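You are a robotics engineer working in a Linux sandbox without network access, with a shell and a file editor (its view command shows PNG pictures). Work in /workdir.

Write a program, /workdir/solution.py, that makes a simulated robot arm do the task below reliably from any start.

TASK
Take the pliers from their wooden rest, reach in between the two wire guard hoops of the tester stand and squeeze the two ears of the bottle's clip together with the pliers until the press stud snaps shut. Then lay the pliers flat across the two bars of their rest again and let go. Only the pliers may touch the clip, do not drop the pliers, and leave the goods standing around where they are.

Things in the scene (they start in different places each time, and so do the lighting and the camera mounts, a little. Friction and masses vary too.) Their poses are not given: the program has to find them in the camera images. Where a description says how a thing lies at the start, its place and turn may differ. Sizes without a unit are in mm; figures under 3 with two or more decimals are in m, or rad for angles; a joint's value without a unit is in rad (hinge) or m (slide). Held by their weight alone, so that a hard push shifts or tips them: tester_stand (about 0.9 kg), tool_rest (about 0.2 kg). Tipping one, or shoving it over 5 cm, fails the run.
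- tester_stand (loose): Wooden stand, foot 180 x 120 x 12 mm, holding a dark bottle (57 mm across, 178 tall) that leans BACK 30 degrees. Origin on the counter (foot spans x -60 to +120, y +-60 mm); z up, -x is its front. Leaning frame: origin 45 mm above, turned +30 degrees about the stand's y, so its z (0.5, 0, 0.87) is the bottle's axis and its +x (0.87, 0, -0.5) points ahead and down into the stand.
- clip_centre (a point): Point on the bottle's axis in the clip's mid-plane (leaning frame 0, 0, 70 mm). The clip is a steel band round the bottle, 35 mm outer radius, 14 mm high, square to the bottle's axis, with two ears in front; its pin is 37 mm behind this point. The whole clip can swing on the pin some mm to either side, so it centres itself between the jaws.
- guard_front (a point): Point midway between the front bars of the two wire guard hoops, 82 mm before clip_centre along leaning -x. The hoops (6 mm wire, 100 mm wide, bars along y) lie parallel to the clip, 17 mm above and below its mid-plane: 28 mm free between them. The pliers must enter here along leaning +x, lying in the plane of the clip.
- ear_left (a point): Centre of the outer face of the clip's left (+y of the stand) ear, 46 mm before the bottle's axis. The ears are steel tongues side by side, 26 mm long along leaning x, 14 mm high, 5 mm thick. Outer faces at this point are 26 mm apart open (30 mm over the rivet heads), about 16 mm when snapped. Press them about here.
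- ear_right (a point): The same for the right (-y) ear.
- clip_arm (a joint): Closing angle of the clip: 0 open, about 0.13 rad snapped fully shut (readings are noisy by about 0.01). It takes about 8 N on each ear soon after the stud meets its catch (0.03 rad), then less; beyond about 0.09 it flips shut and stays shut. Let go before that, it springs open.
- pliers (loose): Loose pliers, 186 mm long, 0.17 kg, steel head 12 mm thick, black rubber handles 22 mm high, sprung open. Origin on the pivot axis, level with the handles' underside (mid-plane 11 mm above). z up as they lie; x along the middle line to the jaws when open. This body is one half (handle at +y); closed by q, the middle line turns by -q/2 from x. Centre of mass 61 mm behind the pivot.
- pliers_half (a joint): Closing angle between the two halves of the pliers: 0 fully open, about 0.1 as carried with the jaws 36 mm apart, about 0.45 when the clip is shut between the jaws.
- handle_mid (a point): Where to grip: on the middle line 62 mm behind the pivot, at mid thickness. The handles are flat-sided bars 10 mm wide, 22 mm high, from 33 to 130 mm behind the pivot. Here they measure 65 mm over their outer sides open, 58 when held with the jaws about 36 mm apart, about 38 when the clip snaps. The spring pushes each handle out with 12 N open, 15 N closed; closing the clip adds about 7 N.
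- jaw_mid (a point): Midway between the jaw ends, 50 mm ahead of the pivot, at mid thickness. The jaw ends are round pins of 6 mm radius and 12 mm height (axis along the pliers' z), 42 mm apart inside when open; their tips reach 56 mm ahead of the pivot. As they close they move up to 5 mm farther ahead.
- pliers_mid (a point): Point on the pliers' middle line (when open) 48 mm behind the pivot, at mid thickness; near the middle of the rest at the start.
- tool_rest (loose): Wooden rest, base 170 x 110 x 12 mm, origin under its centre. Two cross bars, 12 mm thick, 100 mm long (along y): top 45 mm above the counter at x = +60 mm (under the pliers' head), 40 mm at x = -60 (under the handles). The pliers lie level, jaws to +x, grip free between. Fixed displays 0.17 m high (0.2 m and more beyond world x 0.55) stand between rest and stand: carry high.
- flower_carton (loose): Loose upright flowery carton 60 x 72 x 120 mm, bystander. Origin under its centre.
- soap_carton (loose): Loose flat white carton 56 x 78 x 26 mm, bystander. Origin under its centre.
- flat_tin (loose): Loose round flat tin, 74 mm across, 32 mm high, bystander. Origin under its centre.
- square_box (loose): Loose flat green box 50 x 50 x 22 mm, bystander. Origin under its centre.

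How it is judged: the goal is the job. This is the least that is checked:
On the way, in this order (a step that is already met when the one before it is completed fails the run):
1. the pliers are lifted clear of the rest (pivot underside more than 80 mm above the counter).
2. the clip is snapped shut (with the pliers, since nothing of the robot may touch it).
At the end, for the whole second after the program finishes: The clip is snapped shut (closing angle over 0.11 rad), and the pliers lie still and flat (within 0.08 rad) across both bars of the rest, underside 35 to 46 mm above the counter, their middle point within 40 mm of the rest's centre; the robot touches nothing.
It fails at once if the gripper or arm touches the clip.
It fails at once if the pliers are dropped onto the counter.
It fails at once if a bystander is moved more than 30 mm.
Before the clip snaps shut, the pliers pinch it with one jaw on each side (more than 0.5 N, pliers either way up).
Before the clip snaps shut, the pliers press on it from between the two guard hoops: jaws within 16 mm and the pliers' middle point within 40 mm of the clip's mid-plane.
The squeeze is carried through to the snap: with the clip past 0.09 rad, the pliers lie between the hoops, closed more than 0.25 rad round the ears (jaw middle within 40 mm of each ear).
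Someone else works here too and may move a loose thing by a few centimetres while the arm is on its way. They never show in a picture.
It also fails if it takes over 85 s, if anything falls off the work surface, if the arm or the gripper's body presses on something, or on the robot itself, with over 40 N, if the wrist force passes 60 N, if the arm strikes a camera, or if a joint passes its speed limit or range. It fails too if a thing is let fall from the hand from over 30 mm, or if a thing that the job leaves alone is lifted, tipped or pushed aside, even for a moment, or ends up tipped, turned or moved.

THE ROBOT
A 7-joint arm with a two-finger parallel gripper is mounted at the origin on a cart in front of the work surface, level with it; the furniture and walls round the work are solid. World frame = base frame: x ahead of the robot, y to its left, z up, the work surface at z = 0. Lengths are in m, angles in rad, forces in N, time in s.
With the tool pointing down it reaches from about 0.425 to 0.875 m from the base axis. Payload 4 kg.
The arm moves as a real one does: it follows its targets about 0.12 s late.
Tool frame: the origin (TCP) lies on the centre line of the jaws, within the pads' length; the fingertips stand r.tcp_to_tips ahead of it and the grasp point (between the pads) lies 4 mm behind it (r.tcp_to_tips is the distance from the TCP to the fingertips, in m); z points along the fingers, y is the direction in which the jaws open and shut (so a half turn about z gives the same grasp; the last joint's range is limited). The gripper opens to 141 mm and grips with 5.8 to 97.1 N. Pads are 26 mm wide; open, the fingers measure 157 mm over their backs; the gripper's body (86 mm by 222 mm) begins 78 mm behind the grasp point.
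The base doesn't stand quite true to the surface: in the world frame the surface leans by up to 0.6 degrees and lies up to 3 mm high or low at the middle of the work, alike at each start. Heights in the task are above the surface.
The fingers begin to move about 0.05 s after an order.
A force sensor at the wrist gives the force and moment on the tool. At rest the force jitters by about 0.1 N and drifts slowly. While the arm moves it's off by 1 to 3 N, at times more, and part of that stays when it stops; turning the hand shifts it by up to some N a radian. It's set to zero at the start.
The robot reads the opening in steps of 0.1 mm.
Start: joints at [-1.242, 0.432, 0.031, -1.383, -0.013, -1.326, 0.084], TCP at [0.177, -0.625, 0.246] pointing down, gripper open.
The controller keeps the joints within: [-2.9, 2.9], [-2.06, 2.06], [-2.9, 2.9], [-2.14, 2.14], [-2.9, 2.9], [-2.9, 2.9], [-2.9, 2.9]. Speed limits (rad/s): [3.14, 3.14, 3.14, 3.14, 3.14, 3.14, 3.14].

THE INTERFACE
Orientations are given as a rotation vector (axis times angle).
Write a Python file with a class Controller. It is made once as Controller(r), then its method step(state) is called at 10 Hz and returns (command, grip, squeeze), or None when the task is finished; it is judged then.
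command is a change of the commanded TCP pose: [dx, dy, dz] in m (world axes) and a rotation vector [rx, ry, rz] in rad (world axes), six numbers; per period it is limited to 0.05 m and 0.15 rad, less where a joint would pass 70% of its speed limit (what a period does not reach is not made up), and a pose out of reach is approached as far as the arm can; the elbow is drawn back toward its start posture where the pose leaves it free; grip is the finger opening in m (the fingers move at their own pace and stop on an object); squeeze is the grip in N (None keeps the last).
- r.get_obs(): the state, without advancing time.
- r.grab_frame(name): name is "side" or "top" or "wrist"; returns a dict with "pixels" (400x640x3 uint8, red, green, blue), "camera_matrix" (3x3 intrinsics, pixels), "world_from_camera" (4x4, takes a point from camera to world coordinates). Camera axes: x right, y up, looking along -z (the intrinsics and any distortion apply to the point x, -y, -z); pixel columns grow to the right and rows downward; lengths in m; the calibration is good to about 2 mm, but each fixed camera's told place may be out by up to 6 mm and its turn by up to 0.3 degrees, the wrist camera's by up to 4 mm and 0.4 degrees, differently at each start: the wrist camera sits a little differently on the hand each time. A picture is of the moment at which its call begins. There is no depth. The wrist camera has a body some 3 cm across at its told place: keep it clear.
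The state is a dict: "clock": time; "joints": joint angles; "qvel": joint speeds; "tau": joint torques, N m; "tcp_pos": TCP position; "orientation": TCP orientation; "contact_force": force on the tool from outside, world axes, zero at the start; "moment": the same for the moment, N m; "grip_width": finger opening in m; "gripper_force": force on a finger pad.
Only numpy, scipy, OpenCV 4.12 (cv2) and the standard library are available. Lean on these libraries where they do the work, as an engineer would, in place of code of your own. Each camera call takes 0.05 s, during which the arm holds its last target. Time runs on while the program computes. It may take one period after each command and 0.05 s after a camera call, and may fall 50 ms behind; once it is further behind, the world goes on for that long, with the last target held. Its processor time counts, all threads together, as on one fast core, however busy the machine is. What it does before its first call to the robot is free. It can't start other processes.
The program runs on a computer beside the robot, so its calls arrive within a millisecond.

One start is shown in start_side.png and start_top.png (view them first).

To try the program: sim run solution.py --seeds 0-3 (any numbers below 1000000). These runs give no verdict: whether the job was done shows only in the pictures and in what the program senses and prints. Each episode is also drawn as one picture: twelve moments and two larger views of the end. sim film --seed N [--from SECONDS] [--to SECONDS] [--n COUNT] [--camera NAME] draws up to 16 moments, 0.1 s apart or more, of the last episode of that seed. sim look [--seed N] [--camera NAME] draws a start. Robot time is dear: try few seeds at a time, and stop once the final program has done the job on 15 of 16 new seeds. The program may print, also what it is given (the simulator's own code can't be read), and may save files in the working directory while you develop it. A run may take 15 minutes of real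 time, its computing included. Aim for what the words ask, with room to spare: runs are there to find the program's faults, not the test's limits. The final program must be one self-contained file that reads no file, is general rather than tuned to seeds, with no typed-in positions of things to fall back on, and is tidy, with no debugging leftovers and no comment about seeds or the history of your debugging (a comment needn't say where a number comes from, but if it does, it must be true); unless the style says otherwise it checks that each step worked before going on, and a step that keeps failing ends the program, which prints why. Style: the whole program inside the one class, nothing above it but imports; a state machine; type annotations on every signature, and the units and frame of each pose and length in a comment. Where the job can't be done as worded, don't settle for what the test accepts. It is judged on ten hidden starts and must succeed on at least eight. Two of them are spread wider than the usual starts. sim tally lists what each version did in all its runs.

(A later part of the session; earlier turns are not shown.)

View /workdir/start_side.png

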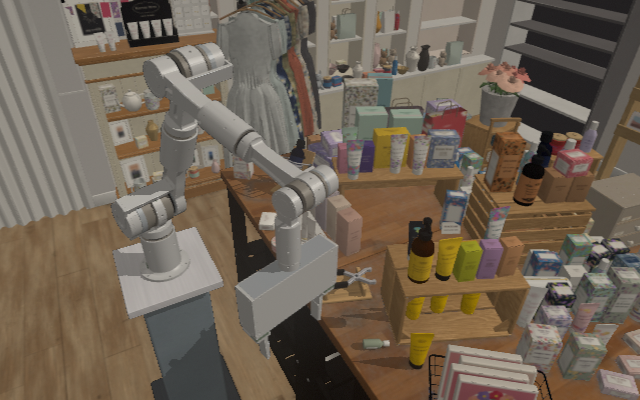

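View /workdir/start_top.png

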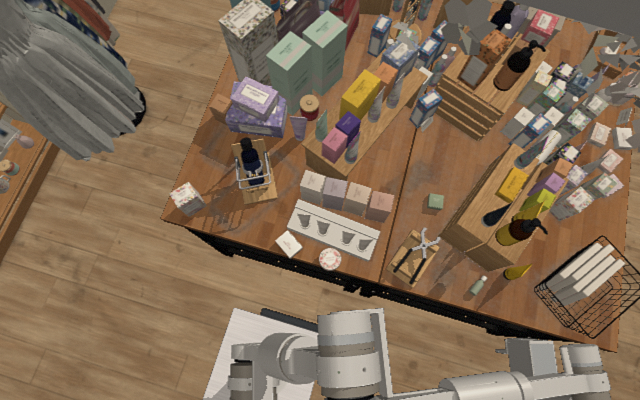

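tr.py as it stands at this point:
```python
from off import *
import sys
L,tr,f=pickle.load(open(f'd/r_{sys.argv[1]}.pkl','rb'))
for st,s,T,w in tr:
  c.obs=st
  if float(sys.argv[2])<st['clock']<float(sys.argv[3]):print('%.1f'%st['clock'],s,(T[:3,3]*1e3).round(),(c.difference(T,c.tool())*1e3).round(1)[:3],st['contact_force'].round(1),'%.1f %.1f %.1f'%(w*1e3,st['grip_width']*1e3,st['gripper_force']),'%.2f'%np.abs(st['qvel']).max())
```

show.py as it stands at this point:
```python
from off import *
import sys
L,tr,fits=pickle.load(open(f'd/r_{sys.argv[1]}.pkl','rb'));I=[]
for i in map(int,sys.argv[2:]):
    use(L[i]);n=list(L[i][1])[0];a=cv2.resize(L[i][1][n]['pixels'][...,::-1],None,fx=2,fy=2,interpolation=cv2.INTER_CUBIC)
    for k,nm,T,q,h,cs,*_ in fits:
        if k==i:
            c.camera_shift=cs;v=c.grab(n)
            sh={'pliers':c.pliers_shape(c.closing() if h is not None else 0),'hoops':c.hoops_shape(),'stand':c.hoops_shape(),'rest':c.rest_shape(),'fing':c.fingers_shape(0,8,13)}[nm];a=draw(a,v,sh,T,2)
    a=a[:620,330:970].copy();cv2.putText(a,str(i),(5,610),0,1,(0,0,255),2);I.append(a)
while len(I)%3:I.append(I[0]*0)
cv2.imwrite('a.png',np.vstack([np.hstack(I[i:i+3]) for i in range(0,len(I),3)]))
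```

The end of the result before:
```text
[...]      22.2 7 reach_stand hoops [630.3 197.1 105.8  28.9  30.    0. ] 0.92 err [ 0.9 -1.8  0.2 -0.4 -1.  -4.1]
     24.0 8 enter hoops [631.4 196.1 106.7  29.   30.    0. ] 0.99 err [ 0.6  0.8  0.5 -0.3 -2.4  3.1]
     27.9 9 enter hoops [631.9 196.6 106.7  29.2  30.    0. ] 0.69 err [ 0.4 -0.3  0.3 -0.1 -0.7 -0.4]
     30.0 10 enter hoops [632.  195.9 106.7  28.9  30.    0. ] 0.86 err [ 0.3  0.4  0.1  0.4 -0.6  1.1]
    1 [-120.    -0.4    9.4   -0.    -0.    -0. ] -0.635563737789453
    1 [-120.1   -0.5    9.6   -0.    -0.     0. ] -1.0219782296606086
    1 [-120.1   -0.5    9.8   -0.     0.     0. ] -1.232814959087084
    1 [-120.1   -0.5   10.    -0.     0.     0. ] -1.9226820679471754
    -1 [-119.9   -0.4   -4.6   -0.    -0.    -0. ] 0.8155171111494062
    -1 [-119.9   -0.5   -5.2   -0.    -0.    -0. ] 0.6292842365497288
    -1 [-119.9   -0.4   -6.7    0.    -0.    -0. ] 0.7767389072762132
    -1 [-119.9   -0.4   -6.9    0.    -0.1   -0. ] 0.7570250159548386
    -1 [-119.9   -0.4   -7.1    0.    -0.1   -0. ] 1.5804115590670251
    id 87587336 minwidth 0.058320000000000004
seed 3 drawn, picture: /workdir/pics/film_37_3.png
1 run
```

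```bash
cd /workdir; sim run dev.py --seeds 1-4 | sed 's/ err .*//'
```

```text
seed 1: ran (54.65 s, 3.7 s of it while the program computed)
  peaks (forces smoothed over 0.04 s; joint_speed as a share of its limit): {'wrist_N': 10.48, 'joint_speed': 0.18}
  printed:
      0.1 0 survey pliers [ 508.2 -385.6   51.   -18.5   -0.    -0. ] 0.97
      0.1 0 survey stand [581.8 359.1 105.6  11.2  30.    0. ] 0.89
      4.1 1 calibrate fing [-0.8 -3.2 -0.4  0.  -0.  -0. ] 0.95
      7.2 2 reach_pliers pliers [ 509.8 -390.    56.3  -18.     0.    -0. ] 0.91
     10.1 3 reach_pliers pliers [ 510.5 -391.3   56.7  -18.     0.    -0. ] 0.75
     12.4 4 reach_pliers pliers [ 510.8 -392.2   56.   -18.     0.     0. ] 0.87
     13.9 5 reach_pliers pliers [ 510.9 -392.5   55.4  -18.     0.     0. ] 0.91
     16.9 6 pick_up held [ 64.4   0.   -5.1   0.1   0.1 180. ] 0.93
     22.6 7 reach_stand hoops [584.8 354.4 107.4  11.7  30.    0. ] 0.98
     24.4 8 enter hoops [585.4 353.6 105.8  11.7  30.    0. ] 0.99
     28.4 9 enter hoops [586.1 353.5 105.8  11.5  30.    0. ] 0.77
     30.4 10 enter hoops [586.1 353.5 105.8  11.6  30.    0. ] 0.91
    ears shut 0.57 open 0.07
     42.1 12 reach_rest rest [ 467.  -368.8   -6.3  -18.1    0.     0. ] 1.00
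     45.5 13 lay_down held [  64.4    0.    -4.9    0.1    0.2 -180. ] 0.95
     45.5 14 lay_down rest [ 467.1 -369.6   -2.8  -18.2    0.    -0. ] 0.98
     47.3 15 lay_down rest [ 467.6 -370.1   -3.3  -18.3    0.    -0. ] 0.98
     53.2 16 let_go pliers [ 511.7 -385.5   56.4  -18.1    0.    -0. ] 0.82
    The pliers are back on their rest; the clip is shut.
    id 86754873 minwidth 0.032535
seed 2: ran (53.62 s, 3.37 s of it while the program computed)
  peaks (forces smoothed over 0.04 s; joint_speed as a share of its limit): {'wrist_N': 9.08, 'joint_speed': 0.18}
  printed:
      0.1 0 survey pliers [ 555.4 -390.5   51.   -11.9    0.    -0. ] 0.98
      0.1 0 survey stand [596.8 291.2 105.6  38.7  30.    0. ] 0.93
      3.8 1 calibrate fing [-1.9  0.3  0.6  0.   0.  -0. ] 0.95
      7.1 2 reach_pliers pliers [ 545.8 -389.3   54.3  -11.8   -0.    -0. ] 0.99
     10.1 3 reach_pliers pliers [ 546.2 -389.8   55.8  -11.9    0.    -0. ] 0.99
     12.5 4 reach_pliers pliers [ 546.5 -390.    55.7  -11.9    0.     0. ] 0.97
     13.9 5 reach_pliers pliers [ 546.6 -390.1   55.3  -11.9    0.     0. ] 0.96
     16.9 6 pick_up held [  64.2   -0.1   -5.6    0.1    0.  -180. ] 0.97
     21.9 7 reach_stand hoops [588.8 288.1 107.3  39.   30.    0. ] 0.92
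     23.7 8 enter hoops [589.6 287.8 106.2  38.9  30.   -0. ] 0.98
     27.6 9 enter hoops [589.8 288.3 106.2  39.   30.   -0. ] 0.78
     30.2 10 enter hoops [589.9 288.2 106.2  39.   30.   -0. ] 0.89
    ears shut 0.41 open 0.19
     41.3 12 reach_rest rest [ 495.3 -371.8   -6.3  -12.3    0.     0. ] 1.00
     44.6 13 lay_down held [  64.2   -0.1   -5.5    0.1    0.1 -180. ] 0.97
     44.7 14 lay_down rest [ 496.  -371.7   -3.   -12.3    0.     0. ] 1.00
     46.4 15 lay_down rest [ 496.3 -371.8   -3.1  -12.3    0.    -0. ] 0.96
     52.3 16 let_go pliers [ 542.  -383.6   55.7  -12.1    0.    -0. ] 0.99
    The pliers are back on their rest; the clip is shut.
    id 90054225 minwidth 0.032535
seed 3: ran (53.08 s, 4.03 s of it while the program computed)
  peaks (forces smoothed over 0.04 s; joint_speed as a share of its limit): {'wrist_N': 5.88, 'joint_speed': 0.18}
  printed:
      0.1 0 survey pliers [ 513.7 -381.4   51.   -13.    -0.    -0. ] 0.98
      0.1 0 survey stand [633.5 191.7 105.6  28.9  30.    0. ] 0.96
      4.4 1 calibrate fing [ 1.  -0.5 -1.5 -0.   0.   0. ] 1.00
      7.7 2 reach_pliers pliers [ 509.7 -373.3   54.   -12.7    0.    -0. ] 0.99
     10.7 3 reach_pliers pliers [ 510.4 -374.7   55.8  -12.8    0.    -0. ] 0.99
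     13.2 4 reach_pliers pliers [ 510.8 -375.8   55.2  -12.9    0.     0. ] 0.98
     14.6 5 reach_pliers pliers [ 510.8 -376.1   54.9  -12.9    0.     0. ] 0.96
     17.6 6 pick_up held [  64.3    0.    -5.9    0.1    0.  -180. ] 0.97
     22.2 7 reach_stand hoops [630.3 197.1 105.8  28.9  30.    0. ] 0.92
     24.0 8 enter hoops [631.4 196.1 106.7  29.   30.    0. ] 0.99
     27.9 9 enter hoops [631.9 196.6 106.7  29.2  30.    0. ] 0.69
     30.0 10 enter hoops [632.  195.9 106.7  28.9  30.    0. ] 0.86
    ears shut 0.47 open 0.08
     40.7 12 reach_rest rest [ 463.6 -357.8   -7.1  -11.7    0.     0. ] 0.99
     44.0 13 lay_down held [  64.3    0.    -5.9    0.1    0.1 -180. ] 0.96
     44.1 14 lay_down rest [ 464.3 -359.2   -2.6  -11.7    0.     0. ] 0.98
     45.9 15 lay_down rest [ 464.5 -359.7   -2.5  -11.9    0.     0. ] 0.96
     51.7 16 let_go pliers [ 510.6 -368.8   55.6  -11.7    0.     0. ] 0.99
    The pliers are back on their rest; the clip is shut.
    id 87587336 minwidth 0.032535
seed 4: ran (54.67 s, 3.82 s of it while the program computed)
  peaks (forces smoothed over 0.04 s; joint_speed as a share of its limit): {'wrist_N': 7.76, 'joint_speed': 0.2}
  printed:
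      0.1 0 survey pliers [ 501.4 -346.7   51.    -3.8   -0.    -0. ] 0.97
      0.1 0 survey stand [549.7 297.9 105.6  15.7  30.   -0. ] 0.92
      4.2 1 calibrate fing [ 1.9 -0.4  3.  -0.  -0.   0. ] 1.00
      7.8 2 reach_pliers pliers [ 505.6 -345.5   54.7   -3.1    0.    -0. ] 0.98
     10.7 3 reach_pliers pliers [ 506.4 -346.7   56.    -3.1    0.    -0. ] 0.96
     13.1 4 reach_pliers pliers [ 506.9 -347.5   55.4   -3.1    0.     0. ] 0.97
     14.5 5 reach_pliers pliers [ 507.  -347.8   54.8   -3.2    0.     0. ] 0.96
     17.5 6 pick_up held [  64.3   -0.1   -5.4    0.1    0.  -180. ] 0.96
     22.7 7 reach_stand hoops [552.2 300.9 105.9  16.3  30.    0. ] 0.91
     24.5 8 enter hoops [552.7 300.4 105.8  16.4  30.    0. ] 0.98
     28.9 9 enter hoops [553.3 300.7 105.8  16.3  30.    0. ] 0.71
     31.0 10 enter hoops [553.1 300.4 105.8  16.3  30.    0. ] 0.93
    ears shut 0.57 open 0.14
     42.3 12 reach_rest rest [ 454.9 -352.2   -6.5   -1.3    0.     0. ] 0.99
     45.6 13 lay_down held [  64.3   -0.    -5.4    0.1    0.1 -180. ] 0.95
     45.7 14 lay_down rest [ 455.5 -353.9   -2.9   -1.4    0.     0. ] 0.99
     47.5 15 lay_down rest [ 455.9 -354.3   -3.    -1.5    0.     0. ] 0.96
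     53.3 16 let_go pliers [ 501.2 -354.6   55.8   -1.5    0.     0. ] 0.93
    The pliers are back on their rest; the clip is shut.
    id 92561670 minwidth 0.032535
seed 1 drawn, picture: /workdir/pics/film_41_1.png
seed 2 drawn, picture: /workdir/pics/film_41_2.png
seed 3 drawn, picture: /workdir/pics/film_41_3.png
seed 4 drawn, picture: /workdir/pics/film_41_4.png
4 run
```

View /workdir/pics/film_41_1.png

```bash
cd /workdir; python3 tr.py 86754873 47 52.2; python3 show.py 86754873 3 9 16; cp a.png b.png;python3 show.py 87587336 7 9 11; python3 -c "
import cv2,numpy as np
cv2.imwrite('a.png',np.vstack([cv2.imread('b.png'),cv2.imread('a.png')]))"
```

View /workdir/a.png

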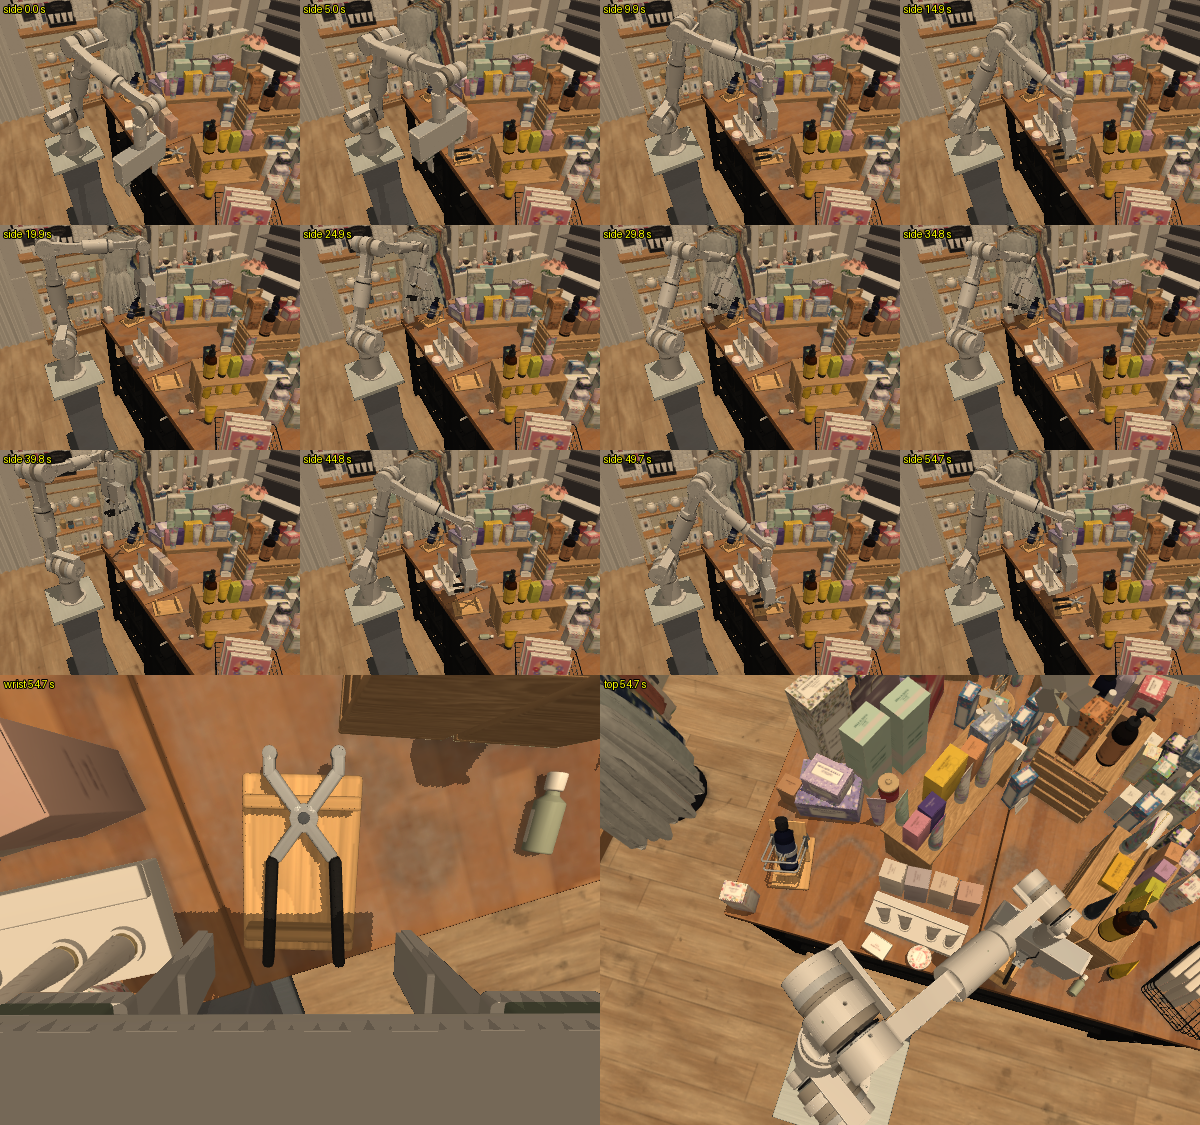

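```text
47.1 lay_down [ 452. -365.   63.] [ 0.4 -0.3  0.1] [ 0.5  0.8 -1.7] 58.0 58.3 12.6 0.02
47.2 lay_down [ 452. -365.   63.] [ 0.3 -0.3 -0.1] [ 0.2  0.5 -1.6] 58.0 58.3 12.6 0.02
47.3 lay_down [ 452. -365.   63.] [ 0.3 -0.2 -0.3] [ 0.1  0.4 -1.9] 58.0 58.3 12.6 0.02
47.5 lay_down [ 452. -365.   63.] [ 0.2 -0.2 -0.5] [ 0.2  0.6 -1.5] 58.0 58.3 12.6 0.01
47.5 lay_down [ 452. -365.   63.] [ 0.1 -0.1 -0.5] [ 0.4  0.5 -1.6] 58.0 58.3 12.6 0.01
47.6 lay_down [ 452. -365.   62.] [ 0.1 -0.1 -0.5] [ 0.4  0.6 -1.5] 58.0 58.3 12.6 0.01
47.8 lay_down [ 452. -365.   62.] [ 0.1 -0.1 -0.4] [ 0.5  0.5 -1.6] 58.0 58.3 12.6 0.01
47.9 lay_down [ 452. -365.   62.] [ 0.1 -0.1 -0.2] [ 0.5  0.7 -1.5] 58.0 58.3 12.6 0.01
48.0 lay_down [ 452. -365.   61.] [ 0.2 -0.2  0. ] [ 0.4  0.8 -1.6] 58.0 58.3 12.6 0.01
48.0 lay_down [ 452. -365.   60.] [ 0.2 -0.2  0.4] [ 0.7  0.4 -1.3] 58.0 58.3 12.6 0.01
48.1 lay_down [ 452. -365.   60.] [ 0.3 -0.2  0.7] [ 0.6  0.6 -1.4] 58.0 58.3 12.6 0.01
48.2 lay_down [ 452. -365.   59.] [ 0.4 -0.3  1.2] [ 0.4  0.6 -1.4] 58.0 58.3 12.6 0.01
48.4 lay_down [ 452. -365.   58.] [ 0.5 -0.4  1.7] [ 0.6  0.6 -1.6] 58.0 58.3 12.6 0.02
48.5 lay_down [ 452. -365.   57.] [ 0.7 -0.4  2.2] [ 0.4  0.5 -1.5] 58.0 58.3 12.6 0.02
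48.5 lay_down [ 452. -365.   56.] [ 0.8 -0.5  2.8] [ 0.5  0.6 -1.6] 58.0 58.3 12.6 0.02
48.6 lay_down [ 452. -365.   55.] [ 0.9 -0.6  3. ] [ 0.2  0.5 -1.6] 58.0 58.3 12.6 0.02
48.8 lay_down [ 452. -365.   54.] [ 0.7 -0.4  2.5] [ 0.6  0.8 -1.5] 58.0 58.3 12.6 0.02
48.9 lay_down [ 452. -365.   53.] [ 0.5 -0.3  2. ] [ 0.5  0.6 -1.4] 58.0 58.3 12.6 0.02
49.0 lay_down [ 452. -365.   52.] [ 0.4 -0.3  1.7] [ 0.2  0.5 -1.5] 58.0 58.3 12.6 0.02
49.0 lay_down [ 452. -365.   51.] [ 0.4 -0.3  1.5] [ 0.6  0.6 -1.3] 58.0 58.3 12.6 0.02
49.1 lay_down [ 452. -365.   50.] [ 0.4 -0.3  1.4] [ 0.3  0.4 -1.4] 58.0 58.3 12.6 0.02
49.2 lay_down [ 452. -365.   49.] [ 0.4 -0.3  1.4] [ 0.4  0.6 -1.4] 58.0 58.3 12.6 0.02
49.4 lay_down [ 452. -365.   48.] [ 0.3 -0.3  1.6] [0.2 0.9 0.6] 58.0 58.3 12.7 0.01
49.5 lay_down [ 452. -365.   47.] [ 0.3 -0.2  2.6] [0.4 1.1 8. ] 58.0 58.3 12.8 0.01
49.5 lay_down [ 452. -365.   50.] [ 0.  0. -0.] [-0.5  1.7 10.8] 58.0 58.3 12.8 0.01
49.6 let_go [ 452. -365.   50.] [ 0. -0. -0.] [-0.1  1.4  9.9] 58.2 58.5 10.8 0.01
49.8 let_go [ 452. -365.   50.] [ 0.  -0.3 -0. ] [0.5 0.3 9.6] 58.8 58.9 9.0 0.01
49.9 let_go [ 452. -365.   50.] [-0.  -0.7 -0.1] [0.3 0.  8.7] 59.8 59.5 7.9 0.02
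50.0 let_go [ 452. -365.   50.] [-0.2 -1.3 -0.1] [-0.  -0.5  8.5] 61.0 60.8 7.7 0.01
50.0 let_go [ 452. -365.   50.] [-0.1 -1.8 -0.1] [-0.3 -0.8  7.9] 62.4 62.1 7.7 0.01
50.1 let_go [ 452. -365.   50.] [ 0.  -2.2 -0.1] [-0.3 -1.1  7.6] 64.0 63.6 7.4 0.01
50.2 let_go [ 452. -365.   50.] [ 0.2 -2.6 -0.1] [-0.2 -1.   7.6] 65.6 65.1 7.3 0.01
50.4 let_go [ 452. -365.   50.] [ 0.4 -2.7 -0.2] [ 0.1 -1.3  7.1] 67.0 66.6 6.9 0.01
50.5 let_go [ 452. -365.   50.] [ 0.3 -2.2 -0.6] [-0.1 -0.3  0.7] 68.2 67.8 0.6 0.01
50.5 let_go [ 452. -365.   50.] [ 0.6 -1.4 -0.7] [ 0.3 -0.5  1.3] 69.2 68.8 0.5 0.01
50.6 let_go [ 452. -365.   50.] [ 0.6 -1.1 -0.7] [ 0.6 -0.3  0.9] 69.8 69.5 0.4 0.01
50.8 let_go [ 452. -365.   50.] [ 0.6 -0.8 -0.7] [ 0.8 -0.5  1. ] 70.0 69.9 0.4 0.01
50.9 let_go [ 452. -365.   50.] [ 0.2 -0.2 -0.9] [0.6 0.8 0.3] 73.7 72.1 0.0 0.02
51.0 let_go [ 452. -365.   50.] [ 0.   0.2 -1.1] [0.5 0.5 0.2] 82.5 76.5 0.0 0.01
51.0 let_go [ 452. -365.   50.] [ 0.   0.2 -1.1] [0.5 0.7 0.3] 91.3 84.8 0.0 0.00
51.1 let_go [ 452. -365.   50.] [ 0.1  0.1 -0.7] [0.2 0.6 0.3] 95.0 92.6 0.0 0.01
51.2 let_go [ 452. -365.   50.] [ 0.2  0.  -0.3] [0.3 0.5 0.1] 95.0 94.8 0.0 0.01
51.4 let_go [ 452. -365.   50.] [ 0.4 -0.  -0. ] [0.2 0.6 0.2] 95.0 94.9 0.0 0.00
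51.5 let_go [ 452. -365.   51.] [ 0.5 -0.  -1.3] [0.5 0.5 0.2] 95.0 95.0 0.0 0.02
51.5 let_go [ 452. -365.   56.] [-0.2  0.6 -4.8] [ 0.8  0.3 -0.3] 95.0 95.0 0.0 0.07
51.6 let_go [ 452. -365.   64.] [-1.8  1.7 -8.9] [-0.1  1.  -0.5] 95.0 95.0 0.0 0.15
51.8 let_go [ 452. -365.   74.] [ -2.1   1.7 -11.6] [0.3 1.3 0. ] 95.0 95.0 0.0 0.17
51.9 let_go [ 452. -365.   87.] [ -0.7   0.6 -13.5] [1.  0.2 0.7] 95.0 95.0 0.0 0.20
52.0 let_go [ 452. -365.  101.] [  0.2  -0.2 -15. ] [-0.6  0.5  0. ] 95.0 95.0 0.0 0.28
52.0 let_go [ 452. -365.  117.] [  0.3  -0.3 -16. ] [-0.6  0.9  0.1] 95.0 95.0 0.0 0.31
52.1 let_go [ 452. -365.  132.] [  0.3  -0.5 -16.5] [ 0.4  0.6 -0.3] 95.0 95.0 0.0 0.32
```

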